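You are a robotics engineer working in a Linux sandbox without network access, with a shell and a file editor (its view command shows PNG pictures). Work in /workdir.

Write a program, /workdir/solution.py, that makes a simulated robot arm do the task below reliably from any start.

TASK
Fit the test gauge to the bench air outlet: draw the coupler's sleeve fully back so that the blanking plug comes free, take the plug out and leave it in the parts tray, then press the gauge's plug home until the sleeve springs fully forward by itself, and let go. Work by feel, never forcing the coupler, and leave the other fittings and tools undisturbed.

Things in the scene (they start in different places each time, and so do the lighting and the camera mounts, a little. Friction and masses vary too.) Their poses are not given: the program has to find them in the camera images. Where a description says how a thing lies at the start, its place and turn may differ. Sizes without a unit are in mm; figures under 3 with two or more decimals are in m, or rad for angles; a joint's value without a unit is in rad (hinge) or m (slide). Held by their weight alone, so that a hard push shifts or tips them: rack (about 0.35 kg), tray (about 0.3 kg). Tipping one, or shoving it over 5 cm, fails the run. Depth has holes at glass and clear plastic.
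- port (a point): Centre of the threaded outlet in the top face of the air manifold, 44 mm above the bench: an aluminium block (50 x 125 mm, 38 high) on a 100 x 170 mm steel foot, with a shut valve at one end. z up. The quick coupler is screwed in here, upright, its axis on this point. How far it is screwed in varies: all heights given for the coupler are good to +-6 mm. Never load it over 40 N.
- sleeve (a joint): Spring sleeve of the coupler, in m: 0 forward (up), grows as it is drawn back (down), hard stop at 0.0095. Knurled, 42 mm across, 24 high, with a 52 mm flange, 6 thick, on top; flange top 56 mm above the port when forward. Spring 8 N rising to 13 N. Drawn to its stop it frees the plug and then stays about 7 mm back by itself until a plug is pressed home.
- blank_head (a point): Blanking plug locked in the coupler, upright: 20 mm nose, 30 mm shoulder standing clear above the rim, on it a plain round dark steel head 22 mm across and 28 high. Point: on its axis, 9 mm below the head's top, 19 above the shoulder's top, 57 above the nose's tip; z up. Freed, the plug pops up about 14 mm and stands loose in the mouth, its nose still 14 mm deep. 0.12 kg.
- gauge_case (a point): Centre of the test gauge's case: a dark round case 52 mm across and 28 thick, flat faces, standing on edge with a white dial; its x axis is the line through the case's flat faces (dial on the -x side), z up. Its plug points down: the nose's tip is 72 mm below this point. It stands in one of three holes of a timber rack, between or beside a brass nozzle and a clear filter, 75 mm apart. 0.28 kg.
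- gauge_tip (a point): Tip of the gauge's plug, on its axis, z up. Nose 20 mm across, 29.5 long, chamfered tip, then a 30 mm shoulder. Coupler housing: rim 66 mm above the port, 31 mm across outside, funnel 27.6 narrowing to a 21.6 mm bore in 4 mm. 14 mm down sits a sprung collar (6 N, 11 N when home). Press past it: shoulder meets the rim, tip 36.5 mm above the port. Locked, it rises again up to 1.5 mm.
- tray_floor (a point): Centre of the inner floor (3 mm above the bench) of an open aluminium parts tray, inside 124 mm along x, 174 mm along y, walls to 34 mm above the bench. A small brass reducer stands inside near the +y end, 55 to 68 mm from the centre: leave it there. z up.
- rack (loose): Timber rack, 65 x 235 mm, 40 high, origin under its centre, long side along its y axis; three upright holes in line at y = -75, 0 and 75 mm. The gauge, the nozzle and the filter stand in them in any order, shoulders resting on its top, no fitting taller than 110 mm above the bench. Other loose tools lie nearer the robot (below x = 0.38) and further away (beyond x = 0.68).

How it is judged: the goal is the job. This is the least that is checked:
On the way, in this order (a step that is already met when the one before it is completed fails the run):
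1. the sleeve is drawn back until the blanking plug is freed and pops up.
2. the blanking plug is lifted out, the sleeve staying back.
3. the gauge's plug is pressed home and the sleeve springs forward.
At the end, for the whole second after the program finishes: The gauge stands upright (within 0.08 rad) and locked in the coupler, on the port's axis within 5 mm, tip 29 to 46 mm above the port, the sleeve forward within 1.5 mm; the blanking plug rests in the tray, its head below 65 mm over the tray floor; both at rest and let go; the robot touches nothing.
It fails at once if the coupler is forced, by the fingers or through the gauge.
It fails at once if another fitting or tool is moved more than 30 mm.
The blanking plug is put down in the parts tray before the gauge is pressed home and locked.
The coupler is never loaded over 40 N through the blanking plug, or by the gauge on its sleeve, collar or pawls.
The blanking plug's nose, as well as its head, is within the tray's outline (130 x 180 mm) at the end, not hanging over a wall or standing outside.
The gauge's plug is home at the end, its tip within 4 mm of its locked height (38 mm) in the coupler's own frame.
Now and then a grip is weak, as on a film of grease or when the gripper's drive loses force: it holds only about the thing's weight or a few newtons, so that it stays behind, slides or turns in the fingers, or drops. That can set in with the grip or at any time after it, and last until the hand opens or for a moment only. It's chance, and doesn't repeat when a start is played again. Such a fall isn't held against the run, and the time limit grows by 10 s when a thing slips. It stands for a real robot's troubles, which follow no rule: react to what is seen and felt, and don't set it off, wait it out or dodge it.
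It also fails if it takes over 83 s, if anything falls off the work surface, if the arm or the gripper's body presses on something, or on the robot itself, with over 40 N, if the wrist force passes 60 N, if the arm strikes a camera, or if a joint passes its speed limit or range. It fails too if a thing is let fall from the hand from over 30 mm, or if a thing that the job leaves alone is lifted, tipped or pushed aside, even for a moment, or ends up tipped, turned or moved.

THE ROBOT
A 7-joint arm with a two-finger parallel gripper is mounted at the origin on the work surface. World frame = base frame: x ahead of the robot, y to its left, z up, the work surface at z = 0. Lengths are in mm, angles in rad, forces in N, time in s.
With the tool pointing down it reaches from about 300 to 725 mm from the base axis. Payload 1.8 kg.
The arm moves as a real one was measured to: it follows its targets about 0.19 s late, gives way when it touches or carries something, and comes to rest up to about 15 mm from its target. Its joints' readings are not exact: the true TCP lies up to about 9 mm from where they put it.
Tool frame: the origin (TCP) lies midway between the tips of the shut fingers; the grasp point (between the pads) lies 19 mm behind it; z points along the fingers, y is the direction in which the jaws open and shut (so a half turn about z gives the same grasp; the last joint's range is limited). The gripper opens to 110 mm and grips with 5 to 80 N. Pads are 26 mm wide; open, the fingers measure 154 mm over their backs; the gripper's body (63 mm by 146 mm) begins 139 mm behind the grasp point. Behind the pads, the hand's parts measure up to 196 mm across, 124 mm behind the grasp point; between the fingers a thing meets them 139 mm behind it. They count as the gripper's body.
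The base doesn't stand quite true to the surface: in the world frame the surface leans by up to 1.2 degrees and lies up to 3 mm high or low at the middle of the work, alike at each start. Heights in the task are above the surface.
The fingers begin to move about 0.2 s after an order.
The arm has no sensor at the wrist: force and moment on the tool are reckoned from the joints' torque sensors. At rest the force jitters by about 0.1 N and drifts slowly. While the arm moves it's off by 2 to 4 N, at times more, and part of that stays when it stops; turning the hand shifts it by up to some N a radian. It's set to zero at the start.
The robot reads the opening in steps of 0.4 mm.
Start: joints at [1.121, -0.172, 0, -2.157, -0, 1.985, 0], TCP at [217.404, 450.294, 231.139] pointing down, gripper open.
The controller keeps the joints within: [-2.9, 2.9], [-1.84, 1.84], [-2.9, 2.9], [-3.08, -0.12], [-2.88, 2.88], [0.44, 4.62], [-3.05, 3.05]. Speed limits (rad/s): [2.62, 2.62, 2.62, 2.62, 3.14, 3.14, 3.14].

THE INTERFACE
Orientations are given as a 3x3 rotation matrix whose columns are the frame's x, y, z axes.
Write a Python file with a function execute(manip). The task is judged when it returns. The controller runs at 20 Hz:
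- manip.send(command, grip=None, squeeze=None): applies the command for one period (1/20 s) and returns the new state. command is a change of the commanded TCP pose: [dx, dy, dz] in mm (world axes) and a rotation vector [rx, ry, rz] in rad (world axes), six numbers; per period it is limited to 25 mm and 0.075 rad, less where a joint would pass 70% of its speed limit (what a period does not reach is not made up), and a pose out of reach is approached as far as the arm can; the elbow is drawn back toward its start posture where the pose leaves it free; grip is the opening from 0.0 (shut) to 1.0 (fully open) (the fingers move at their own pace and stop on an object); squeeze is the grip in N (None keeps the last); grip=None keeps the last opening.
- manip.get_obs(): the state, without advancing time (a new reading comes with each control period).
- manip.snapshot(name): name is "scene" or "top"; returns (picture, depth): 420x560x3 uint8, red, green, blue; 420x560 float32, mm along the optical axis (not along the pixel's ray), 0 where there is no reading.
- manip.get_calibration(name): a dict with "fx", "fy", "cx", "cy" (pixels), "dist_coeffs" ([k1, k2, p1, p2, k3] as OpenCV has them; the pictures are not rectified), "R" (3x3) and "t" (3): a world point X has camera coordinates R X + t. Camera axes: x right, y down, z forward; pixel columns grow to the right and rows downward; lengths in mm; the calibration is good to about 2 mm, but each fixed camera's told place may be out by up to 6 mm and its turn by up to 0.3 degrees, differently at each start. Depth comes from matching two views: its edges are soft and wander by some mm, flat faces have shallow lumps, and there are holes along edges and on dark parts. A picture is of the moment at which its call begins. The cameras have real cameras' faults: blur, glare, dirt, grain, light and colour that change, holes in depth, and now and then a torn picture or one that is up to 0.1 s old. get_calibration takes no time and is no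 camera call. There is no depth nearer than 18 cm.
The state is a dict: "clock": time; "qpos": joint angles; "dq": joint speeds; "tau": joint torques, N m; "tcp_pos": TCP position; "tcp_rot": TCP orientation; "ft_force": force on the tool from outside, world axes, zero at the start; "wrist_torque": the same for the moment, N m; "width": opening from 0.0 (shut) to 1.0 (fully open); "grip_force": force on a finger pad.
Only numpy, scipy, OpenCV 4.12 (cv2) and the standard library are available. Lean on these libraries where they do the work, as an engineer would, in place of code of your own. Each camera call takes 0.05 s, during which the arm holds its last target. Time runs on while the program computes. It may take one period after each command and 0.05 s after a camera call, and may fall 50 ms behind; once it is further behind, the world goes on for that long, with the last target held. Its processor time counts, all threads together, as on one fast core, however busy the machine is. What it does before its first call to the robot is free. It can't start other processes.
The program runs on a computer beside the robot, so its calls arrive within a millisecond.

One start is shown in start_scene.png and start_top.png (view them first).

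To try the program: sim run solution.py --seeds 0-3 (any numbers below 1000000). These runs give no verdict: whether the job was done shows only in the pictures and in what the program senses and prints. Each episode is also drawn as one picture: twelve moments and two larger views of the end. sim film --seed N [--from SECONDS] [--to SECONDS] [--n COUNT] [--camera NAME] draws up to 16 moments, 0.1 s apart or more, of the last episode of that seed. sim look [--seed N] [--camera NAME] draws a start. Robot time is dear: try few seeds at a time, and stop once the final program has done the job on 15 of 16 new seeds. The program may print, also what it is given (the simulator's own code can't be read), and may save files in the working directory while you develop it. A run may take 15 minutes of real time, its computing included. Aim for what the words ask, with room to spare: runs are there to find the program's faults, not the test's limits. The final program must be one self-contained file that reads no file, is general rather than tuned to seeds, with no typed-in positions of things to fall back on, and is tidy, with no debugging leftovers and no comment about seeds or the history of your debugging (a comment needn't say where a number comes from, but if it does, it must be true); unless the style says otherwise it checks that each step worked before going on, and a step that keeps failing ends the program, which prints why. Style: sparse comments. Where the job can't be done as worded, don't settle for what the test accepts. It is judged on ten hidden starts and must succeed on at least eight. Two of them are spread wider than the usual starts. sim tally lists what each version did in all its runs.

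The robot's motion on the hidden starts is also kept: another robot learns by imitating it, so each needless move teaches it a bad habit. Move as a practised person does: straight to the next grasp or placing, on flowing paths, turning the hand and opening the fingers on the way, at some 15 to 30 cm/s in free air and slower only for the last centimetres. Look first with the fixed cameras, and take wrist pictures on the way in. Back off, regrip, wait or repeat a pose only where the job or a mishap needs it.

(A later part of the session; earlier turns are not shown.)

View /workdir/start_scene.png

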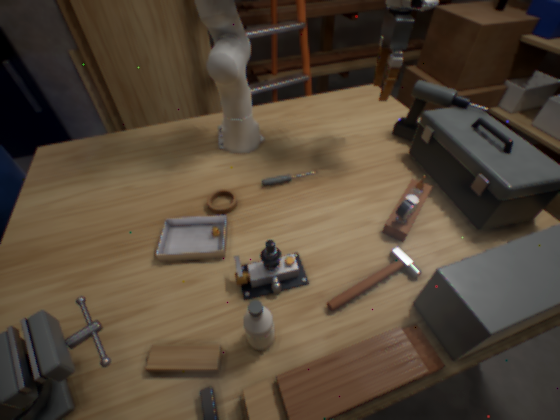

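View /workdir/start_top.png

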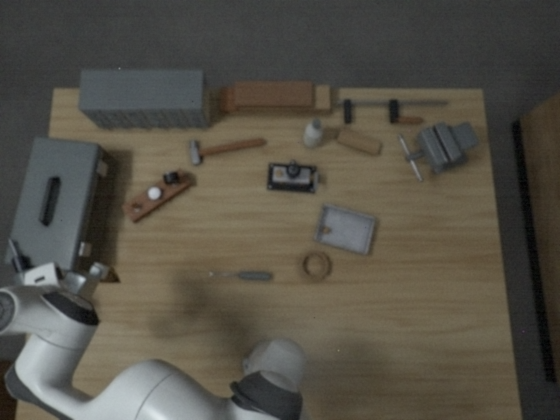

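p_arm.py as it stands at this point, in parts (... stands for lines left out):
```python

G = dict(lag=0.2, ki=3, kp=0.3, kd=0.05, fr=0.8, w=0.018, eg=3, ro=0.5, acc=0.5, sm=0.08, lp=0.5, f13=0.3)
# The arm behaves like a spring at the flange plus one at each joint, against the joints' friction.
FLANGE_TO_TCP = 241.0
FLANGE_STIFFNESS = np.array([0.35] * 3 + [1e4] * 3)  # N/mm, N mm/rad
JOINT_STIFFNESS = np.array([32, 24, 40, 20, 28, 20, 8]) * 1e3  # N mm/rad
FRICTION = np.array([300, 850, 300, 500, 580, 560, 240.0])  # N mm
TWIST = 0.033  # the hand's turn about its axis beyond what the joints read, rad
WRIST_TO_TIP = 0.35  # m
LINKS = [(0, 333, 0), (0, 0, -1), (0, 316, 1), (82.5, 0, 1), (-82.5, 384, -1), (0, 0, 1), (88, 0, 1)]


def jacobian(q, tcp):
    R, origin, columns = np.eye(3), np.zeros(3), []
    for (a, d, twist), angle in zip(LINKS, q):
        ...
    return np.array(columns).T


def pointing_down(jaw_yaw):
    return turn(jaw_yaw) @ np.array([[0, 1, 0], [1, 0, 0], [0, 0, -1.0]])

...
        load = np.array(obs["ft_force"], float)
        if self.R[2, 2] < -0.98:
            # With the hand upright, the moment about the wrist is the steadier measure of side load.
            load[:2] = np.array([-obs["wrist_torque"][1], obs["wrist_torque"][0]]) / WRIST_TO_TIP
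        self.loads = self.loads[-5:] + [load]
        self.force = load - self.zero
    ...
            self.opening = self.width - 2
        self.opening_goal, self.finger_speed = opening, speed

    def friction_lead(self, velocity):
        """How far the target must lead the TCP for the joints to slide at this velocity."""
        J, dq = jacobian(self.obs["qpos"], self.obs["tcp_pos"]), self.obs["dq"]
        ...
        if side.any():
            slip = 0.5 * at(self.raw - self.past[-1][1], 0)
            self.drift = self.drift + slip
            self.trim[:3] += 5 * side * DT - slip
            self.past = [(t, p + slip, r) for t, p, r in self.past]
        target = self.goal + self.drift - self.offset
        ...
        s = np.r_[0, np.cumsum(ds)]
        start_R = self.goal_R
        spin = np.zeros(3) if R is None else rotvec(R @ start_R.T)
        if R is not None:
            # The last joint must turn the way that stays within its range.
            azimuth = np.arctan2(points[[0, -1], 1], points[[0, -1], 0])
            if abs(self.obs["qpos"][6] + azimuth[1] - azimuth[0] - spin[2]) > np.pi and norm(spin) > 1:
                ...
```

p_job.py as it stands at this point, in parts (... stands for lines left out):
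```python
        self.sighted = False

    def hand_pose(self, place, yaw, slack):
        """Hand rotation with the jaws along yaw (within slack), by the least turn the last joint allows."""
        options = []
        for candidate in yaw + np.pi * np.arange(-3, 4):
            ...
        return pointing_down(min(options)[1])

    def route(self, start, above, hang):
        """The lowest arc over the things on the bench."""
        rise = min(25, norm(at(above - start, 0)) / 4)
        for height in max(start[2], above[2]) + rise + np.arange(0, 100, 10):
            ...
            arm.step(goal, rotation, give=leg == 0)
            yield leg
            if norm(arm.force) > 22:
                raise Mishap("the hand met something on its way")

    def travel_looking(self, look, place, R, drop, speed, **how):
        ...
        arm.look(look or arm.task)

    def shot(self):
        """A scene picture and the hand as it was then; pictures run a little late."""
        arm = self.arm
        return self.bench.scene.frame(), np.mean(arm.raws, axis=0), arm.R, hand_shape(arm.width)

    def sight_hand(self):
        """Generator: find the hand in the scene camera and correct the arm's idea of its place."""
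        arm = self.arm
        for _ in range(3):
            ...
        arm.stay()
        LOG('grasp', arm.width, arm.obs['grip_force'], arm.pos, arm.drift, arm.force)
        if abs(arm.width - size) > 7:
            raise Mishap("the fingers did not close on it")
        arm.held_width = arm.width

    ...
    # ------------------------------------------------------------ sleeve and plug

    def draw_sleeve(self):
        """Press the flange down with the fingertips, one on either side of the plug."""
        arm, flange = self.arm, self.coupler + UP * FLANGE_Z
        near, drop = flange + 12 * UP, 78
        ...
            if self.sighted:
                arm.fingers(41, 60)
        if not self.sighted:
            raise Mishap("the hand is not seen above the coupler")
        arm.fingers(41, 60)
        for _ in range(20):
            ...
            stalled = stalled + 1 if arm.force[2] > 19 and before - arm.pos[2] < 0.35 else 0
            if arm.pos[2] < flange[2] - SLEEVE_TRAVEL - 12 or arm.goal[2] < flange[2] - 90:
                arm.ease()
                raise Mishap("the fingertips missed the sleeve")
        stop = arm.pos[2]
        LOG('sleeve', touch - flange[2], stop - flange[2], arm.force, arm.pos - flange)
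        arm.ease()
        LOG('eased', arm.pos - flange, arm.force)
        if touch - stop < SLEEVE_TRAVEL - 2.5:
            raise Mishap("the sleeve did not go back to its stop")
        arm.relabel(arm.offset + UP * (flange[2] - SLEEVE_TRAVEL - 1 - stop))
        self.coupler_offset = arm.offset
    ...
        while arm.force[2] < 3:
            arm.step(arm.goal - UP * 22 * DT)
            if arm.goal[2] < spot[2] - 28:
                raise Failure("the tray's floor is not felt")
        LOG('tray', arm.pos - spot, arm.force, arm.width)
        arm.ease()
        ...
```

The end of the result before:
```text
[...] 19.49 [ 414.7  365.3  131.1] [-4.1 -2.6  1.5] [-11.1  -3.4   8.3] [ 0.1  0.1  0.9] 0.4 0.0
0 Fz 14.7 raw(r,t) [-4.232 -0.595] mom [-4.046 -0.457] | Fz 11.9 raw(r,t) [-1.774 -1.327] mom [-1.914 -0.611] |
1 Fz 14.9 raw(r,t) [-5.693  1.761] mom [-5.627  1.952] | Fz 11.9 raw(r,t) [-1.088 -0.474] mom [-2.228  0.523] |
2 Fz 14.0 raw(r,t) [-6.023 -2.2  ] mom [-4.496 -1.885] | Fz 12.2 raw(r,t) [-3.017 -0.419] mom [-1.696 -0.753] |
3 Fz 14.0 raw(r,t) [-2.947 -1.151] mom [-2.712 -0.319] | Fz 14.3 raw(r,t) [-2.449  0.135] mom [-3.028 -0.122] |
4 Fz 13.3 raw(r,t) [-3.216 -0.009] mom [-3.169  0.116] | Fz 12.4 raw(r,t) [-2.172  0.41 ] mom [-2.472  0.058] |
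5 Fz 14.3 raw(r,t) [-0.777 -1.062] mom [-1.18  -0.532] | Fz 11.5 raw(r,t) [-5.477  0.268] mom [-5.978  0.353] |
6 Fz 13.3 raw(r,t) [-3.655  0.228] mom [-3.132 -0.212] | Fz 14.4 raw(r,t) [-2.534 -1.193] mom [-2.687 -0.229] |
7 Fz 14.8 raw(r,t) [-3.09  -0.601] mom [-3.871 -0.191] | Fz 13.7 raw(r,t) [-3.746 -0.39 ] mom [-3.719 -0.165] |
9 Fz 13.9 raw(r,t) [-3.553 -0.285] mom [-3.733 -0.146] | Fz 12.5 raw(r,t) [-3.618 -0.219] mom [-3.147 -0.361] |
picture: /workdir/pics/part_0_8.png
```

```bash
cd /workdir; python3 - <<'E'
s=open('p_see.py').read()
a=s.index("def fit_coupler")
s=s[:a]+'''class Bench:
    """Where things are: found in the top camera, then measured in the scene camera."""

    def __init__(self, manip):
        self.top, self.scene = top, scene = Camera(manip, "top"), Camera(manip, "scene")
        points = top.points(top.first)
        heights = height_map(points)
        yaws = np.radians(np.arange(-90, 90, 6))

        tray, self.tray_yaw, tray_score = match(heights.clip(0, 20), tray_pattern, yaws)
        rack, self.rack_yaw, rack_score = match((heights > 25) & (heights < 125), rack_pattern, yaws)
        raised = (heights > 30) & (heights < 175) & (map_distance(rack) > 60)
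        on_block = ndimage.maximum_filter(cv2.blur((raised & (heights < 60)).astype(np.float32), (21, 21)), 31)
        coupler, _, coupler_score = match(heights.clip(0, 150) * (heights < 175) * (on_block > 0.45),
                                          coupler_pattern, [0])
        if tray_score < 4 or rack_score < 0.6 or coupler_score < 55:
            raise Failure("the tray, the rack or the coupler is not in view")
        block, block_yaw, _ = match(raised & (map_distance(coupler) < 120), manifold_pattern, yaws)
        self.block_R = turn(block_yaw)
        self.block_along = self.block_R[:, 1] * ((block - coupler) @ self.block_R[:, 1])

        from_top, _ = self.fit_coupler(top, coupler)
        self.coupler, agreement = self.fit_coupler(scene, from_top)
        if agreement < 0.6:
            raise Failure("the coupler does not fit its description")
        shift = at(self.coupler - from_top, 0)
        self.tray = tray + shift

        holes = [rack + turn(self.rack_yaw)[:, 1] * y for y in (-75, 0, 75)]
        tall = points[(points[:, 2] > 88) & (points[:, 2] < 125)]
        hole = max(holes, key=lambda h: (np.hypot(*(tall - h).T[:2]) < 30).sum())
        self.hole_to_rack = rack - hole
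        centre, yaw, _ = max((self.fit_racked_gauge(top, top.first, hole, self.rack_yaw + a) for a in (-1, 0, 1)),
                             key=lambda fit: fit[2])
        self.gauge, scene_yaw, agreement = self.fit_racked_gauge(scene, scene.first, centre + shift, yaw)
        self.gauge_yaw = (yaw + scene_yaw) / 2
        LOG('gauge', centre, yaw, self.gauge, scene_yaw, agreement, 'coupler', self.coupler, 'tray', self.tray)
        if agreement < 0.6:
            raise Failure("the gauge is not seen in the rack")

        heights[map_distance(coupler) < 35] = RIM_Z + 6
        for hole in holes:
            heights[map_distance(hole) < 25] = 110
        self.heights = ndimage.maximum_filter(heights, 29)

    def height_at(self, points):
        """The top of whatever stands within some 40 mm."""
        index = np.rint((points[:, :2] - MAP_ORIGIN) / CELL).astype(int).clip(0, np.array(MAP_SHAPE) - 1)
        return self.heights[tuple(index.T)]

    def outlet(self, base):
        return [(COUPLER, base, np.eye(3)), (MANIFOLD, at(base + self.block_along, 0), self.block_R)]

    def fit_coupler(self, camera, guess):
        def parts(p):
            return [(COUPLER, p, np.eye(3)), (PLUG, p + UP * PLUG_TIP_Z, np.eye(3)), self.outlet(p)[1]]
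        return finish(camera.fit(camera.first, parts, guess, [1.5] * 3, [at(guess, 100), at(guess, 135)], 40, True))

    def fit_racked_gauge(self, camera, depth, guess, yaw):
        z = RACK_Z + GAUGE_DROP - NOSE

        def parts(p):
            return [(GAUGE, at(p, z), turn(p[2])), (RACK, at(p, 0) + self.hole_to_rack, turn(self.rack_yaw))]
        found, agreement = finish(camera.fit(depth, parts, np.r_[guess[:2], yaw], [1.5, 1.5, 0.08],
                                             [at(guess, 75), at(guess, 90)], 45, True))
        return at(found, z), found[2], agreement

    def find_in_coupler(self, depth, shape, origin_z, yaw, hand):
        """The origin and yaw of a fitting that stands in the coupler with its origin near origin_z, or None."""
        guess = self.coupler + UP * origin_z

        def parts(p):
            return [(shape, p[:3], turn(p[3])), hand] + self.outlet(self.coupler)
        found, agreement = finish(self.scene.fit(depth, parts, np.r_[guess, yaw], [1.5, 1.5, 1.5, 0.08],
                                                 [at(guess, 125), at(guess, 165)], 45, True))
        LOG('in coupler?', found - np.r_[guess, yaw], agreement)
        if agreement > 0.7 and norm((found[:3] - guess)[:2]) < 14 and abs(found[2] - guess[2]) < 16:
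            return found[:3], found[3]
        return None

    def find_fallen(self, depth, shape, middle, poses):
        """The origin and rotation of a shape that lies where nothing lay at the start, or None.
        middle is a point amid the shape, poses are the ways it can lie."""
        camera, best = self.scene, (0.68, None)
        points = camera.points(depth).reshape(*depth.shape, 3)
        near_arm = ndimage.maximum_filter(np.nan_to_num(points[..., 2]) > 135, 7)
        new = (camera.backdrop - depth > 8) & (points[..., 2] > 4) & ~near_arm
        blobs, _ = ndimage.label(ndimage.binary_opening(new, np.ones((3, 3))))
        sizes = np.bincount(blobs.ravel())[1:]
        for blob in np.argsort(-sizes)[:3]:
            if sizes[blob] < 15:
                break
            seen = np.median(points[blobs == blob + 1], axis=0)
            guess = seen + limited(seen - camera.eye, 8)
            for start in (turn(yaw) @ pose for pose in poses for yaw in np.arange(6) * np.pi / 3):
                def parts(p):
                    return [(shape, p[:3] - rot(p[3:]) @ start @ middle, rot(p[3:]) @ start)]
                found, agreement = finish(camera.fit(depth, parts, np.r_[guess, 0, 0, 0], [1.5] * 3 + [0.07] * 3,
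                                                     [guess, guess], 65, unexplained=blobs == blob + 1))
                LOG('  fallen?', sizes[blob], found, agreement)  #DEV2
                if agreement > best[0]:
                    best = agreement, parts(found)[0][1:]
        LOG('fallen', best[0], best[1] and (best[1][0], best[1][1][:, 2], best[1][1][:, 0]))
        return best[1]

'''
s=s.replace("radius, bare=False):","radius, bare=False, unexplained=None):")
s=s.replace("        self.debug =","""        if unexplained is not None:
            own |= seen & unexplained[window]
        self.debug =""")
s=s.replace('''        """Generator: fit parts(params) -> [(shapes, position, rotation)] to the depth picture
        around the line between two ends. Returns the parameters and how well the first part
        agrees (0 to 1). Behind the parts is the bare bench, or else what was there at the start."""''','''        """Generator: fit parts(params) -> [(shapes, position, rotation)] to the depth picture around
        the line between two ends. Behind the parts is the bare bench, or what was there at the start.
        Returns the parameters and the agreement (0 to 1) over the first part and the unexplained pixels."""''')
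open('p_see.py','w').write(s)

s=open('p_arm.py').read()
a=s.index("def jacobian"); b=s.index("def pointing_down")
s=s[:a]+'''JOINT_LIMITS = np.array([[-2.9, -1.84, -2.9, -3.08, -2.88, 0.44, -3.05], [2.9, 1.84, 2.9, -0.12, 2.88, 4.62, 3.05]])


def kinematics(q):
    """TCP position, rotation and Jacobian."""
    R, origin, axes, origins = np.eye(3), np.zeros(3), [], []
    for (a, d, twist), angle in zip(LINKS, q):
        origin = origin + a * R[:, 0]
        R = R @ rot([twist * np.pi / 2, 0, 0]) @ turn(angle)
        origin = origin + d * R[:, 2]
        axes.append(R[:, 2])
        origins.append(origin)
    tcp = origin + WRIST_TO_TCP * R[:, 2]
    return tcp, R, np.c_[np.cross(axes, tcp - np.array(origins)), axes].T


def damped_inverse(J):
    return J.T @ np.linalg.inv(J @ J.T + np.diag([100] * 3 + [1e-3] * 3))


def reach(q, place, R):
    """The joints after a straight move to a pose, and their least margin to a limit on the way."""
    start, start_R, _ = kinematics(q)
    spin, margin = rotvec(R @ start_R.T), np.inf
    for u in np.minimum(np.arange(1, 21) / 16, 1):
        tcp, now, J = kinematics(q)
        error = np.r_[start + u * (place - start) - tcp, rotvec(rot(u * spin) @ start_R @ now.T)]
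        q = q + limited(damped_inverse(J) @ error, 0.5)
        margin = min(margin, (q - JOINT_LIMITS[0]).min(), (JOINT_LIMITS[1] - q).min(), -0.6 - q[3])
    return q, margin if norm(error[:3]) < 3 else -1.0


'''+s[b:]
s=s.replace("WRIST_TO_TIP = 0.35  # m\n","").replace("/ WRIST_TO_TIP","* 1000 / WRIST_TO_TCP").replace("FLANGE_TO_TCP = 241.0","WRIST_TO_TCP, FLANGE_TO_TCP = 348.3, 241.3").replace("1)]\n\n\nJOINT_LIMITS","1)]\nJOINT_LIMITS")
a=s.index("    def friction_lead"); b=s.index("    def step(")
s=s[:a]+'''    def spring_lead(self, velocity, press):
        """How far the target must lead for the joints to slide at this velocity,
        and for a downward press not to push sideways."""
        J, dq = kinematics(self.obs["qpos"])[2], self.obs["dq"]
        inverse = damped_inverse(J)
        rates = inverse @ velocity + 2 * (dq - inverse @ J @ dq)  # the elbow drifts by itself
        flange = np.r_[J[:3] + np.cross(FLANGE_TO_TCP * self.R[:, 2], J[3:].T).T, J[3:]]
        compliance = J @ np.linalg.inv(flange.T * FLANGE_STIFFNESS @ flange + np.diag(JOINT_STIFFNESS))
        return compliance @ (0.88 * FRICTION * np.tanh(rates / 0.02)) - press * compliance @ J[2] * [1, 1, 0, 1, 1, 1]

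'''+s[b:]
s=s.replace("self.friction_lead(velocity + 6 * error + np.r_[2 * side, 0, 0, 0])","self.spring_lead(velocity + 6 * error + np.r_[2 * side, 0, 0, 0], pushing * max(self.force[2], 0))")
s=s.replace('''        if R is not None:
            # The last''','''        if R is not None and max(R[2, 2], start_R[2, 2]) < -0.99:
            # The last''')
s=s.replace("self.trim[:3] += 5 * side * DT - slip","self.trim[:3] += 4 * side * DT - slip")
open('p_arm.py','w').write(s)
E
cat > p_job.py <<'E'

# ---------------------------------------------------------------- the job

CRUISE = 280.0
PLUG_HANG = 42.0  # from the TCP down to the tip of the held plug
GAUGE_BITE = 12.0  # from the case's centre down to the TCP
COLLAR_DEPTH = 14.0
LYING = rot([np.pi / 2, 0, 0])
LYING_FLAT = rot([0, np.pi / 2, 0])


def yaw_of(vector):
    return np.arctan2(vector[1], vector[0])


def righted(R, axis):
    """R after the least turn that brings axis (in R's frame) upright."""
    return Rotation.align_vectors([UP], [R @ axis])[0].as_matrix() @ R


class Job:
    def __init__(self, manip):
        self.bench = bench = Bench(manip)
        self.arm = Arm(manip, (bench.top.lean + bench.scene.lean) / 2)
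        self.coupler = bench.coupler
        # With the jaws along the camera's line of sight, the camera sees what they cannot feel.
        self.coupler_yaw = yaw_of(bench.scene.eye - self.coupler)
        self.coupler_offset = np.zeros(3)
        self.grip = None  # size, squeeze and place of the last grasp
        self.held_centre = self.held_R = self.fitting_R = None  # the gauge in the hand, the hand at the coupler
        self.sighted = self.askew = False

    # ------------------------------------------------------------ moving

    def hand_pose(self, place, yaw, slack):
        """Hand rotation with the jaws along yaw (within slack), by the least turn the last joint allows."""
        options = []
        for candidate in yaw + np.pi * np.arange(-3, 4):
            joint = yaw_of(place) - candidate - np.pi / 2
            excess = joint - np.clip(joint, -2.8, 2.8)
            if abs(excess) <= slack:
                options.append((abs(joint - self.arm.obs["qpos"][6]), candidate + excess))
        return pointing_down(min(options)[1])

    def route(self, start, above, hang):
        """The lowest arc over the things on the bench."""
        rise = min(25, norm(at(above - start, 0)) / 4)
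        for height in max(start[2], above[2]) + rise + np.arange(0, 100, 10):
            path = arc(start, above, height)
            open_air = path[(np.hypot(*(path - start).T[:2]) > 50) & (np.hypot(*(path - above).T[:2]) > 50)]
            if np.all(open_air[:, 2] - hang > np.minimum(self.bench.height_at(open_air), 170) + 25):
                break
        return path

    def travel(self, place, R, drop, speed, clear_z=0, snug=0, hang=0, end_speed=0, path=None, look=None):
        """Generator of the leg number: slowly out of a hole (0), up to clear_z (1), across (2), and
        straight down the last `drop` mm to the place (3). The look starts with the last leg."""
        arm, self.sighted = self.arm, False
        out = arm.goal + snug * UP
        clear, above = at(out, max(clear_z, out[2])), place + drop * UP
        legs = [(line(arm.goal, out), 65), (line(out, clear), 180),
                (self.route(clear, above, hang) if path is None else path, CRUISE), (line(above, place), speed)]
        for leg, goal, rotation in arm.follow(legs, R, 2, end_speed):
            if leg == 2:
                arm.drift = 0.85 * arm.drift
            arm.step(goal, rotation, give=leg == 0)
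            if look and leg == 3 and arm.pos[2] < above[2]:
                arm.task, look = look, None
            yield leg
            if norm(arm.force) > 22:
                raise Mishap("the hand met something on its way")
        arm.look(look or arm.task)

    def carry(self, place, R, drop, speed, snug, **how):
        """As travel, from the last grasp. A grip that weakens while the thing is in its hole is taken anew."""
        arm, (size, squeeze, start) = self.arm, self.grip
        for _ in range(3):
            for leg in self.travel(place, R, drop, speed, snug=snug, **how):
                if arm.obs["grip_force"] < 0.5 * squeeze:
                    arm.squeeze = 80
                    if leg == 0 and arm.pos[2] - start[2] < snug - 14:
                        break
                yield leg
            else:
                return
            print("The grip is weak: taking it anew.")
            arm.held_width = None
            arm.halt()
            arm.go(start, 80, give=True)
            self.release(size + 12)
            self.grasp(size, squeeze)
        raise Failure("the grip stays weak")

    def lower(self, floor_z):
        """Come down slowly. True if something is felt above floor_z."""
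        arm = self.arm
        while arm.force[2] < 3:
            if arm.goal[2] < floor_z:
                return False
            arm.step(arm.goal - UP * 22 * DT)
        arm.ease()
        return True

    def grasp(self, size, squeeze):
        arm = self.arm
        arm.tare()
        arm.squeeze = squeeze
        arm.fingers(0, 70)
        firm = 0
        for _ in range(60):
            touching = arm.obs["grip_force"] > 1
            arm.step(give=True, pushing=touching)
            firm += arm.obs["grip_force"] > 0.7 * squeeze or arm.opening == 0
            if firm >= 5 and (norm(arm.force[:2]) < 1.5 or firm >= 14) and (touching or arm.width < 2):
                break
        arm.fingers(0, 1000)
        arm.stay()
        LOG('grasp', arm.width, arm.obs['grip_force'], arm.pos, arm.force)
        if abs(arm.width - size) > 10:
            self.release(size + 30)
            raise Mishap("the fingers did not close on it")
        arm.held_width, self.grip = arm.width, (size, squeeze, arm.goal)

    def release(self, opening):
        arm = self.arm
        arm.held_width, shut = None, arm.width
        arm.fingers(opening, 100)
        for _ in range(20):
            arm.step(pushing=True)
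            if arm.width > min(shut + 10, opening - 2):
                break
        arm.stay()

    def pick(self, place, R, size, squeeze, on_bench=False):
        arm = self.arm
        arm.fingers(size + 30)
        for _ in self.travel(place + UP * 12 * on_bench, R, 85, 85, clear_z=arm.goal[2] + 35,
                             end_speed=22 * on_bench, look=self.sight_hand()):
            if self.sighted and norm(arm.miss()[:2]) < 3:
                arm.fingers(size + 20, 40)
        if on_bench:
            arm.tare()
            if self.lower(place[2]):
                arm.go(arm.goal + 2 * UP, 30)
        arm.settle(2.5, 0.8)
        LOG('at pick', arm.pos - place)
        self.grasp(size, squeeze)

    # ------------------------------------------------------------ looking

    def shot(self):
        """A scene picture and the hand as it was then; pictures run a little late."""
        arm = self.arm
        return self.bench.scene.frame(), np.mean(arm.raws, axis=0), arm.R, hand_shape(arm.width)

    def still(self):
        """A steady scene picture and the hand in it."""
        arm = self.arm
        return self.bench.scene.depth(), (hand_shape(arm.width), arm.pos, arm.R)

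    def sight_hand(self):
        """Generator: find the hand in the scene camera and correct the arm's idea of its place."""
        arm = self.arm
        for _ in range(3):
            depth, raw, R, hand = self.shot()
            found, agreement = yield from self.bench.scene.fit(
                depth, lambda p: [(hand, raw + p, R)], arm.offset, [1.5] * 3,
                [arm.pos - 20 * R[:, 2], arm.pos - 140 * R[:, 2]], 55)
            LOG('hand', found, agreement, arm.offset)
            if agreement > 0.65 and norm(found) < 30:
                arm.seen_offset, self.sighted = found, True
                return

    def sight_gauge(self):
        """Generator: find the gauge in the hand. A small error goes into the arm's offset."""
        arm, meant = self.arm, self.held_tip()
        centre, held_R = self.held_centre, self.held_R
        # Held by its flat faces it can turn only about the jaws' axis; by its rim, also about its own.
        axes = np.array([[0, 1, 0], held_R[:, 0]])[:1 if abs(held_R[1, 0]) > 0.7 else 2]
        for slide, swing in ((0, 0), (14, 0), (8, 0.5), (8, -0.5)):
            depth, raw, R, hand = self.shot()

            def in_hand(p):
                return centre + [p[3], 0, p[4]], rot(p[5:] @ axes) @ held_R

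            def parts(p):
                place, rotation = in_hand(p)
                return [(GAUGE, raw + p[:3] + R @ place, R @ rotation), (hand, raw + p[:3], R),
                        (COUPLER, self.coupler, np.eye(3))]
            found, agreement = yield from self.bench.scene.fit(
                depth, parts, np.r_[self.coupler_offset, 0, slide, swing, 0][:5 + len(axes)],
                [1.5] * 5 + [0.04] * len(axes), [arm.pos + R @ meant + 8 * UP, arm.pos - 110 * R[:, 2]], 48)
            LOG('held', found, agreement, (found[:3] - self.coupler_offset) @ R)
            if agreement > 0.7:
                self.held_centre, self.held_R = in_hand(found)
                moved, self.sighted = R @ (self.held_tip() - meant), True
                self.askew = norm(found[5:]) > 0.06 or norm(moved) > 11
                if not self.askew:
                    arm.seen_offset = at(found, self.coupler_offset[2]) + moved
                return

    def search(self, find):
        """Look for a thing, if need be again with the hand out of the way."""
        arm = self.arm
        found = find(*self.still())
        if found is None:
            aside = turn(0.6 if arm.goal[1] < 100 else -0.6) @ limited(at(arm.goal, 0), 450)
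            arm.go(at(arm.goal, max(arm.goal[2], 220)), 200)
            arm.go(at(aside, 260), CRUISE, self.hand_pose(aside, 0, 1.5))
            arm.rest(0.3)
            found = find(*self.still())
        if found is None:
            raise Failure("what was dropped is not to be seen")
        return found

    # ------------------------------------------------------------ sleeve and plug

    def draw_sleeve(self):
        """Press the flange down with the fingertips, one on either side of the plug."""
        arm, flange = self.arm, self.coupler + UP * FLANGE_Z
        near, drop = flange + 12 * UP, 78
        t = np.linspace(0, 1, 400)[:, None]
        corner = at(near, max(arm.goal[2], near[2] + drop + 10))
        path = (1 - t) ** 2 * arm.goal + 2 * t * (1 - t) * corner + t ** 2 * (near + drop * UP)
        arm.fingers(62)
        for _ in self.travel(near, self.hand_pose(near, self.coupler_yaw, 0.5), drop, 70, end_speed=35,
                             path=path, look=self.sight_hand()):
            if self.sighted:
                arm.fingers(41, 60)
        if not self.sighted:
            raise Mishap("the hand is not seen above the coupler")
        arm.fingers(41, 60)
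        for _ in range(20):
            if norm(arm.miss()[:2]) < 2.5 and arm.width < 50:
                break
            arm.step()
        arm.tare()
        LOG('near', arm.pos - flange, arm.width)
        touch, stalled = None, 0
        while stalled < 2 and arm.force[2] < 28:
            before = arm.pos[2]
            arm.push(35 if touch is None else 45)
            if touch is None and arm.force[2] > 4.5:
                touch = arm.pos[2]
            stalled = stalled + 1 if arm.force[2] > 19 and before - arm.pos[2] < 0.35 else 0
            if arm.pos[2] < flange[2] - SLEEVE_TRAVEL - 12 or arm.goal[2] < flange[2] - 90:
                arm.ease()
                raise Mishap("the fingertips missed the sleeve")
        stop = arm.pos[2]
        LOG('sleeve', touch - flange[2], stop - flange[2], arm.force, arm.pos - flange)
        arm.ease()
        LOG('eased', arm.pos - flange, arm.force)
        if touch - stop < SLEEVE_TRAVEL - 3:
            raise Mishap("the sleeve did not go back to its stop")
        arm.relabel(arm.offset + UP * (flange[2] - SLEEVE_TRAVEL - 1 - stop))
        self.coupler_offset = arm.offset

    def lay_plug(self, hang, jaw_yaw, slack, snug):
        arm, bench = self.arm, self.bench
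        spot = at(bench.tray - 18 * turn(bench.tray_yaw)[:, 1], TRAY_FLOOR_Z + hang)
        for leg in self.carry(spot + 13 * UP, self.hand_pose(spot, jaw_yaw, slack), 40, 100, snug,
                              clear_z=max(arm.goal[2] + 28, 70), hang=hang, end_speed=22):
            if leg < 2 and arm.force[2] < -10:
                arm.go(arm.pos, 100)
                self.release(50)
                raise Mishap("the plug does not come out")
            if leg == 3 and arm.force[2] > 6:
                break
        else:
            arm.tare()
        if not self.lower(spot[2] - 25):
            raise Failure("the tray's floor is not felt")
        LOG('tray', arm.pos - spot, arm.force, arm.width)
        self.release(arm.width + 37)

    def find_plug(self, depth, hand):
        found = self.bench.find_in_coupler(depth, PLUG, PLUG_TIP_Z + PLUG_POP / 2, 0, hand)
        if found:
            return "loose" if found[0][2] > self.coupler[2] + PLUG_TIP_Z + PLUG_POP / 2 else "locked", None
        found = self.bench.find_fallen(depth, PLUG, 34 * UP, [LYING, np.eye(3)])
        return found and ("fallen", found)

    def remove_plug(self, again):
        arm, bench = self.arm, self.bench
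        state, pose = self.search(self.find_plug) if again else ("locked", None)
        grip = self.coupler + UP * (PLUG_TIP_Z + PLUG_POP + PLUG_HANG)
        if state == "locked":
            self.draw_sleeve()
            arm.go(grip, 120)
            arm.settle(2.5, 0.6)
            self.grasp(20, 25)
            LOG('felt', (arm.pos - grip) @ arm.R)
        elif state == "loose":
            self.pick(grip, self.hand_pose(grip, self.coupler_yaw, 0.5), 20, 25, self.coupler_offset[2])
            if not self.coupler_offset.any():
                self.coupler_offset = arm.offset
        if state != "fallen":
            self.lay_plug(PLUG_HANG, yaw_of(arm.R[:, 1]), 1.0, 20)
            return

        tip, axis = pose[0], pose[1][:, 2]
        ends = (np.array([tip, tip + PLUG_LENGTH * axis]) - bench.tray) @ turn(bench.tray_yaw)
        if np.all(abs(ends[:, :2]) < [60, 85]) and ends[:, 2].min() < 25:
            return
        if abs(axis[2]) > 0.8:
            grip = at(tip + 45 * axis, min(ends[:, 2]) + PLUG_HANG)
            self.pick(grip, self.hand_pose(grip, yaw_of(arm.R[:, 1]), 1.0), 20, 25)
            self.lay_plug(PLUG_HANG, yaw_of(arm.R[:, 1]), 1.0, 20)
        else:
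            grip = tip + 36 * axis - 9 * UP
            self.pick(grip, self.hand_pose(grip, yaw_of(axis) + np.pi / 2, 0.1), 27, 25, on_bench=True)
            self.lay_plug(8, bench.tray_yaw, 0.3, 0)

    # ------------------------------------------------------------ gauge

    def held_tip(self):
        return self.held_centre - GAUGE_DROP * self.held_R[:, 2]

    def mouth_pose(self):
        """The hand's pose with the gauge upright and its tip in the middle of the rim."""
        R = righted(self.fitting_R, self.held_R[:, 2])
        return self.coupler + UP * RIM_Z - R @ self.held_tip(), R

    def take_standing_gauge(self, centre, yaw):
        grip = centre - GAUGE_BITE * UP
        self.pick(grip, self.hand_pose(grip, yaw, 0.1), 26, 50)
        self.held_centre, self.held_R = np.array([0, 0, -GAUGE_BITE]), pointing_down(0).T
        self.fitting_R = self.hand_pose(self.coupler, self.coupler_yaw, 0.5)

    def take_fallen_gauge(self, centre, gauge_R):
        """Grasp it with the hand leaning one way; it stands up as the hand comes to lean the other way."""
        arm, bench, plans = self.arm, self.bench, []
        top = gauge_R[:, 2]
        across = np.cross(UP, top) / norm(np.cross(UP, top))
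        flat = abs(gauge_R[2, 0]) > 0.7
        face = UP - (UP @ top) * top if flat else across
        gauge_R = np.column_stack([face / norm(face), np.cross(top, face) / norm(face), top])

        def clear(place, R):
            body = place - np.outer([150, 200, 300], R[:, 2])
            return np.all(body[:, 2] - 45 > bench.height_at(body))

        for lean in (0.8, 0.6, 0.4):
            for side in (0, np.pi):
                R = rot(lean * across) @ pointing_down(yaw_of(across) + side)
                grip = centre + (3 if flat else 10) * R[:, 2]
                q, margin = reach(arm.obs["qpos"], grip + 85 * UP, R)
                margin = min(margin, reach(q, grip, R)[1])
                if margin < 0.1 or not clear(grip, R):
                    continue
                upright = righted(R, R.T @ top)
                for bearing in yaw_of(self.coupler) + np.array([0, 0.6, -0.6, 1.2, -1.2]):
                    fitting_R = turn(bearing - yaw_of(upright[:, 2])) @ upright
                    place = self.coupler + UP * (RIM_Z + GAUGE_DROP)
                    if clear(place - NOSE * UP, fitting_R):
                        plans.append((min(margin, reach(q, place + 30 * UP, fitting_R)[1], 0.4), lean, grip, R, fitting_R))
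            if any(plan[0] > 0.25 for plan in plans):
                break
        margin, _, grip, R, self.fitting_R = max(plans, key=lambda plan: plan[0], default=[0] * 5)
        LOG('plans', [(round(p[0], 2), p[1]) for p in plans], flat)
        if margin < 0.1:
            raise Failure("the gauge lies where the arm cannot stand it up")
        self.pick(grip, R, 50 if flat else 26, 60, on_bench=True)
        self.held_centre, self.held_R = (centre - arm.pos) @ arm.R * [1, 0, 1], R.T @ gauge_R

    def bring_gauge(self, snug):
        arm, (mouth, R) = self.arm, self.mouth_pose()
        hang, self.askew = GAUGE_DROP - GAUGE_BITE, False
        for leg in self.carry(mouth + 6 * UP, R, 55, 55, snug, clear_z=108 + hang, hang=hang, end_speed=22,
                              look=self.sight_gauge()):
            if leg == 2:
                arm.seen_offset = self.coupler_offset
            if self.askew:
                arm.halt()
                break
        if self.askew:
            self.aim_gauge(np.zeros(2))

    def aim_gauge(self, nudge):
        """Hold the gauge above the mouth, set it upright by sight, and bring it down to the rim."""
        arm = self.arm
        arm.go(at(arm.goal, max(arm.goal[2], self.mouth_pose()[0][2] + 10)), 60, give=True)
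        for _ in range(3):
            mouth, R = self.mouth_pose()
            arm.seen_offset, self.askew = self.coupler_offset, False
            arm.stay()
            arm.go(mouth + 30 * UP, 80, R)
            arm.settle(1.5, 0.8)
            arm.look(self.sight_gauge())
            if not self.askew:
                arm.go(mouth + 6 * UP + turn(self.coupler_yaw)[:, :2] @ nudge, 55)
                return
        raise Failure("the gauge keeps turning in the fingers")

    def tip_depth(self):
        arm = self.arm
        return self.coupler[2] + RIM_Z - (arm.raw + self.coupler_offset + arm.R @ self.held_tip())[2]

    def press_gauge(self):
        """Returns "locked", "blocked" (on the rim), "slipped" (in the fingers) or "sprung" (back from home)."""
        arm = self.arm
        for _ in range(20):
            if norm(arm.miss()[:2]) < 1.5 or self.tip_depth() > 0:
                break
            arm.step()
        arm.tare()
        LOG('over rim', arm.miss(), self.tip_depth())
        outcome, stalled, slack = None, 0, 0
        while outcome is None:
            before = self.tip_depth()
            arm.push(22 if before < 5 else 40)
            depth, force = self.tip_depth(), arm.force[2]
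            stalled = stalled + 1 if force > (18 if depth > NOSE - 6 else 24) and depth - before < 0.35 else 0
            slack = slack + 1 if depth > COLLAR_DEPTH + 7 and force < 4.5 else 0
            if depth < 8 and force > 14:
                outcome = "blocked"
            elif stalled >= 2 or force > 28 or arm.pos[2] - arm.goal[2] > 75:
                outcome = "locked"
            elif slack >= 3 or depth > NOSE + 8:
                outcome = "slipped"
        LOG(outcome, depth, arm.force, (arm.raw + arm.offset - self.mouth_pose()[0]) @ arm.R)
        arm.ease()
        LOG('eased', self.tip_depth(), arm.force)
        return "sprung" if outcome == "locked" and depth - self.tip_depth() > 6 else outcome

    def regrip_gauge(self):
        """With the gauge standing in the coupler."""
        arm, (size, squeeze, _) = self.arm, self.grip
        self.release(size + 8)
        arm.go(arm.goal + UP * (self.tip_depth() - COLLAR_DEPTH), 80)
        self.grasp(size, squeeze)
        self.check_seated()

    def check_seated(self):
        self.askew = False
        self.arm.look(self.sight_gauge())
        self.arm.seen_offset = self.arm.offset
        leaning = (self.arm.R @ self.held_R)[2, 2] < np.cos(0.08)
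        if self.tip_depth() < (COLLAR_DEPTH + 6 if leaning else 6):
            self.aim_gauge(np.zeros(2))

    def gauge_in_coupler(self, depth, hand):
        yaw = self.coupler_yaw if self.held_R is None else yaw_of(self.mouth_pose()[1] @ self.held_R[:, 0])
        found = self.bench.find_in_coupler(depth, GAUGE, PLUG_TIP_Z + GAUGE_DROP + 7, yaw, hand)
        return found and ("home" if found[0][2] < self.coupler[2] + PLUG_TIP_Z + GAUGE_DROP + 6 else "loose", found)

    def find_gauge(self, depth, hand):
        bench = self.bench
        centre, yaw, agreement = bench.fit_racked_gauge(bench.scene, depth, bench.gauge, bench.gauge_yaw)
        LOG('in rack?', centre - bench.gauge, agreement)
        if agreement > 0.72 and norm(centre - bench.gauge) < 14:
            return "racked", (centre, yaw)
        found = self.gauge_in_coupler(depth, hand)
        if found:
            return found
        found = bench.find_fallen(depth, GAUGE, -8 * UP, [LYING_FLAT, LYING])
        return found and ("fallen", found)

    def fit_gauge(self, again):
        arm, bench = self.arm, self.bench
        state, pose = self.search(self.find_gauge) if again else ("racked", (bench.gauge, bench.gauge_yaw))
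        if state == "home":
            return
        if state == "fallen" and abs(pose[1][2, 2]) < 0.7:
            self.take_fallen_gauge(*pose)
            self.bring_gauge(0)
        elif state == "loose":
            self.take_standing_gauge(*pose)
            self.fitting_R = arm.goal_R
            self.check_seated()
        else:
            self.take_standing_gauge(pose[0], yaw_of(pose[1][:, 0]) if state == "fallen" else pose[1])
            self.bring_gauge(34)

        for nudge in ((0, 0), (0, 4), (0, -4), (4, 0), (-4, 0), None):
            outcome = self.press_gauge()
            if outcome == "locked":
                break
            if nudge is None:
                raise Failure("the gauge does not go home")
            print(f"The gauge is not home ({outcome}): trying again.")
            if outcome == "slipped":
                self.regrip_gauge()
            elif outcome == "blocked":
                self.aim_gauge(np.array(nudge))

        self.release(arm.width + 30)
        arm.go(arm.goal + 65 * UP, 150)
        arm.rest(0.15)
        found = self.gauge_in_coupler(*self.still())
        if not found or found[0] != "home":
            raise Mishap("the gauge is not seen at its locked height")

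    # ------------------------------------------------------------ the whole

    def persist(self, name, step):
        arm = self.arm
        for attempt in range(4):
            try:
                return step(attempt > 0)
            except Mishap as mishap:
                print(f"{name}: {mishap}.")
                arm.halt()
                if arm.held_width:
                    raise Failure("the way is blocked with a thing in the hand") from None
                arm.fingers(max(arm.width, 56))
                arm.go(at(arm.goal, max(arm.goal[2] + 35, self.bench.height_at(arm.goal[None])[0] + 55, 160)), 150)
                arm.rest(0.3)
        raise Failure(f"{name.lower()} keeps failing")


def execute(manip):
    try:
        job = Job(manip)
        job.persist("Removing the plug", job.remove_plug)
        job.persist("Fitting the gauge", job.fit_gauge)
        print("The gauge is fitted and the plug is in the tray.")
    except Failure as failure:
        print(f"Stopped: {failure}.")
E
sed -i 's/, 20, 25, self.coupler_offset\[2\])/, 20, 25)/' p_job.py
cat > inj.py <<'E'

_INJ = {}
def inject(kind):
    """dev only: let go of a thing at a chosen moment"""
    step = Arm.step
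    st = dict(n=0, t=None, done=False, was=False)
    def s(self, *a, **k):
        held = self.held_width is not None
        if held and not st['was']: st['n'] += 1; st['t'] = self.clock
        st['was'] = held
        which, delay = kind
        if held and not st['done'] and st['n'] == which and self.clock > st['t'] + delay:
            st['done'] = True; send = self.manip.send; m = self.manip; cnt = [0]; w = self.width
            class P:
                def __getattr__(s, n): return getattr(m, n)
                def send(s, c, grip=None, squeeze=None):
                    cnt[0] += 1
                    return send(c, grip=(w + 6) / 110 if cnt[0] < (22 if delay < .3 else 7) else grip, squeeze=squeeze)
            self.manip = P()
            print('INJECT', self.clock)
        step(self, *a, **k)
    Arm.step = s
E
mk(){ cat inj.py > i_$1.py; echo "inject($2)" >> i_$1.py; }; mk ps "(1,0.0)"; mk pd "(1,1.5)"; mk gs "(2,0.0)"; mk gd "(2,2.0)"
bash run.sh 8,10,11,12 | grep -v 'fallen?'; python3 pl.py 8
```

View /workdir/pics/p.png

```text
seed 8: ran (29.33 s, 0.23 s of it while the program computed)
  peaks (forces smoothed over 0.04 s; joint_speed as a share of its limit): {'wrist_N': 21.74, 'joint_speed': 0.32}
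  printed:
    0.68 gauge [400.98 363.77  82.5 ] -0.24 [410.2  362.93  82.5 ] -0.08 0.95 coupler [ 525.37 -293.17   -2.31] tray [516.51  93.69   0.  ]
    5.13 hand [ 6.12  5.79 -1.93] 0.93 [0. 0. 0.]
    5.83 near [ 0.17 -0.14 22.18] 41.06
    7.33 sleeve -0.07 -10.35 [-2.32  1.08 20.57] [  0.18   0.49 -10.35]
    7.78 eased [-3.66  3.02 -7.64] [ 1.45 -1.03  3.31]
    9.33 grasp 19.04 25.0 [ 525.49 -293.1   135.29] [-0.21  0.04  0.  ]
    9.33 felt [-0.04 -0.13  0.4 ]
    13.33 tray [ 1.03  0.3  -1.58] [-0.57 -0.43  1.83] 19.04
    16.38 hand [ 1.96  1.36 -5.86] 0.89 [ 6.12  5.79 -2.07]
    17.18 at pick [-0.25  0.22  2.39]
    18.38 grasp 25.76 49.96 [408.77 364.04  70.43] [-1.64 -0.05 -0.04]
    23.03 held [ 6.3   6.48 -2.04 -3.55  3.57 -0.  ] 0.84 [-0.61 -0.37 -0.04]
    23.58 over rim [-0.15 -0.35 -9.93] -15.93
    25.78 locked 29.28 [-1.94  1.21 21.28] [-3.73  0.25 32.98]
    26.23 eased 27.12 [ 2.64 -1.67  0.61]
    27.98 in coupler? [ 0.81 -0.39 -8.42  0.01] 0.94
    The gauge is fitted and the plug is in the tray.
seed 10: ran (27.68 s, 0.18 s of it while the program computed)
  peaks (forces smoothed over 0.04 s; joint_speed as a share of its limit): {'wrist_N': 22.24, 'joint_speed': 0.25}
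  printed:
    0.68 gauge [ 606.  -252.5   82.5] -0.11 [ 609.54 -246.37   82.5 ] -0.14 0.91 coupler [534.74 -81.25   3.43] tray [517.79 284.57   0.  ]
    4.13 hand [-1.33 10.49  1.61] 0.94 [0. 0. 0.]
    4.83 near [-0.03  0.45 24.23] 41.06
    6.18 sleeve 4.38 -5.93 [-3.5  -0.26 21.  ] [-0.33 -0.21 -5.93]
    6.63 eased [-5.87  0.79 -2.77] [ 0.83 -0.48  3.11]
    8.18 grasp 19.04 25.0 [534.85 -80.83 141.36] [-0.2   0.24  0.54]
    8.18 felt [0.43 0.04 0.07]
    12.13 tray [ 1.14  0.17 -2.7 ] [-0.87 -0.41  3.66] 19.04
    15.93 hand [ 1.52  8.69 -2.92] 0.77 [-1.33 10.49 -2.95]
    16.78 at pick [0.34 0.76 1.56]
    17.53 grasp 26.88 22.63 [ 610.11 -246.22   71.08] [-0.    0.13  2.61]
    The grip is weak: taking it anew.
    18.53 grasp 25.76 50.0 [ 609.94 -245.69   70.48] [-0.23  0.4   0.44]
    21.43 held [ 0.51  8.51 -4.2  -2.94 -1.62  0.02] 0.88 [-1.66  2.13  1.24]
    21.98 over rim [ 0.37  0.55 -8.22] -14.22
    24.28 locked 27.66 [-0.57  0.97 20.07] [-0.63  0.86 25.98]
    24.63 eased 25.39 [ 5.84 -1.58 -3.37]
    26.38 in coupler? [ 1.21  0.72 -6.17 -0.04] 0.94
    The gauge is fitted and the plug is in the tray.
seed 11: ran (29.09 s, 0.19 s of it while the program computed)
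  peaks (forces smoothed over 0.04 s; joint_speed as a share of its limit): {'wrist_N': 22.24, 'joint_speed': 0.25}
  printed:
    0.61 gauge [358.48 396.47  82.5 ] 0.15 [357.16 394.67  82.5 ] 0.1 0.9 coupler [ 493.73 -343.21    2.16] tray [539.14   9.7    0.  ]
    4.91 hand [-1.42  3.18 -1.03] 0.94 [0. 0. 0.]
    5.61 near [-0.03 -0.52 24.72] 41.06
    7.11 sleeve 1.08 -9.33 [-2.77  1.25 19.99] [ 0.35  0.83 -9.33]
    7.56 eased [-3.2   3.69 -6.58] [ 0.93 -1.01  2.67]
    9.11 grasp 18.67 25.0 [ 493.89 -343.14  140.02] [ 0.07 -0.01 -0.72]
    9.11 felt [ 0.   -0.18  0.15]
    13.01 tray [ 1.05 -0.09 -1.43] [-0.55  0.42  1.2 ] 18.67
    16.51 hand [-11.37   0.72  -3.36] 0.88 [-1.42  3.18 -2.19]
    17.36 at pick [-0.48  0.87  2.19]
    18.11 grasp 25.76 49.83 [357.58 394.67  70.32] [-0.06  0.26  0.43]
    23.06 held [-1.14  1.22 -4.19 -2.56 -0.35 -0.02] 0.9 [1.91 0.51 2.  ]
    23.61 over rim [-0.91 -0.46 -9.51] -15.51
    25.66 locked 26.98 [-2.7   1.19 28.6 ] [-1.3   0.89 26.69]
    25.96 eased 24.72 [ 4.28 -2.95 -1.16]
    27.71 in coupler? [ 0.   -0.91 -6.61 -0.05] 0.94
    The gauge is fitted and the plug is in the tray.
seed 12: ran (26.88 s, 0.18 s of it while the program computed)
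  peaks (forces smoothed over 0.04 s; joint_speed as a share of its limit): {'wrist_N': 22.41, 'joint_speed': 0.3}
  printed:
    0.62 gauge [ 523.29 -260.37   82.5 ] -0.09 [ 527.67 -261.95   82.5 ] -0.18 0.94 coupler [599.15 102.78  -2.56] tray [406.38 293.37   0.  ]
    3.73 hand [-1.12  3.85 -2.33] 0.92 [0. 0. 0.]
    4.42 near [ 0.32 -0.11 21.  ] 41.06
    5.97 sleeve 0.48 -9.86 [-2.04 -1.4  20.66] [-0.    0.36 -9.86]
    6.42 eased [-3.54 -0.2  -6.9 ] [0.29 0.13 1.87]
    7.97 grasp 19.04 24.99 [598.04 103.05 135.26] [0.31 1.31 0.79]
    7.97 felt [-0.41 -1.07  0.17]
    11.62 tray [ 1.36  0.72 -2.45] [-0.95 -0.5   5.48] 19.04
    15.53 hand [ 2.04  5.44 -4.55] 0.87 [-1.12  3.85 -2.97]
    16.38 at pick [-0.3  -0.37  1.57]
    17.12 grasp 25.76 49.98 [ 527.84 -261.22   70.64] [-0.39 -0.48  1.61]
    20.73 held [-0.77  5.17 -5.76 -2.15 -2.19 -0.04] 0.85 [ 1.29 -0.44  2.79]
    21.27 over rim [ 0.16  0.46 -7.55] -13.55
    23.43 locked 24.57 [-2.35  1.2  20.46] [-4.18  0.07 22.58]
    23.77 eased 22.49 [ 2.65 -1.95 -2.51]
    25.52 in coupler? [ 0.1  -0.79 -5.49 -0.  ] 0.89
    The gauge is fitted and the plug is in the tray.
seed 8 drawn, picture: /workdir/pics/film_33_8.png
seed 10 drawn, picture: /workdir/pics/film_33_10.png
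seed 11 drawn, picture: /workdir/pics/film_33_11.png
seed 12 drawn, picture: /workdir/pics/film_33_12.png
4 run
```

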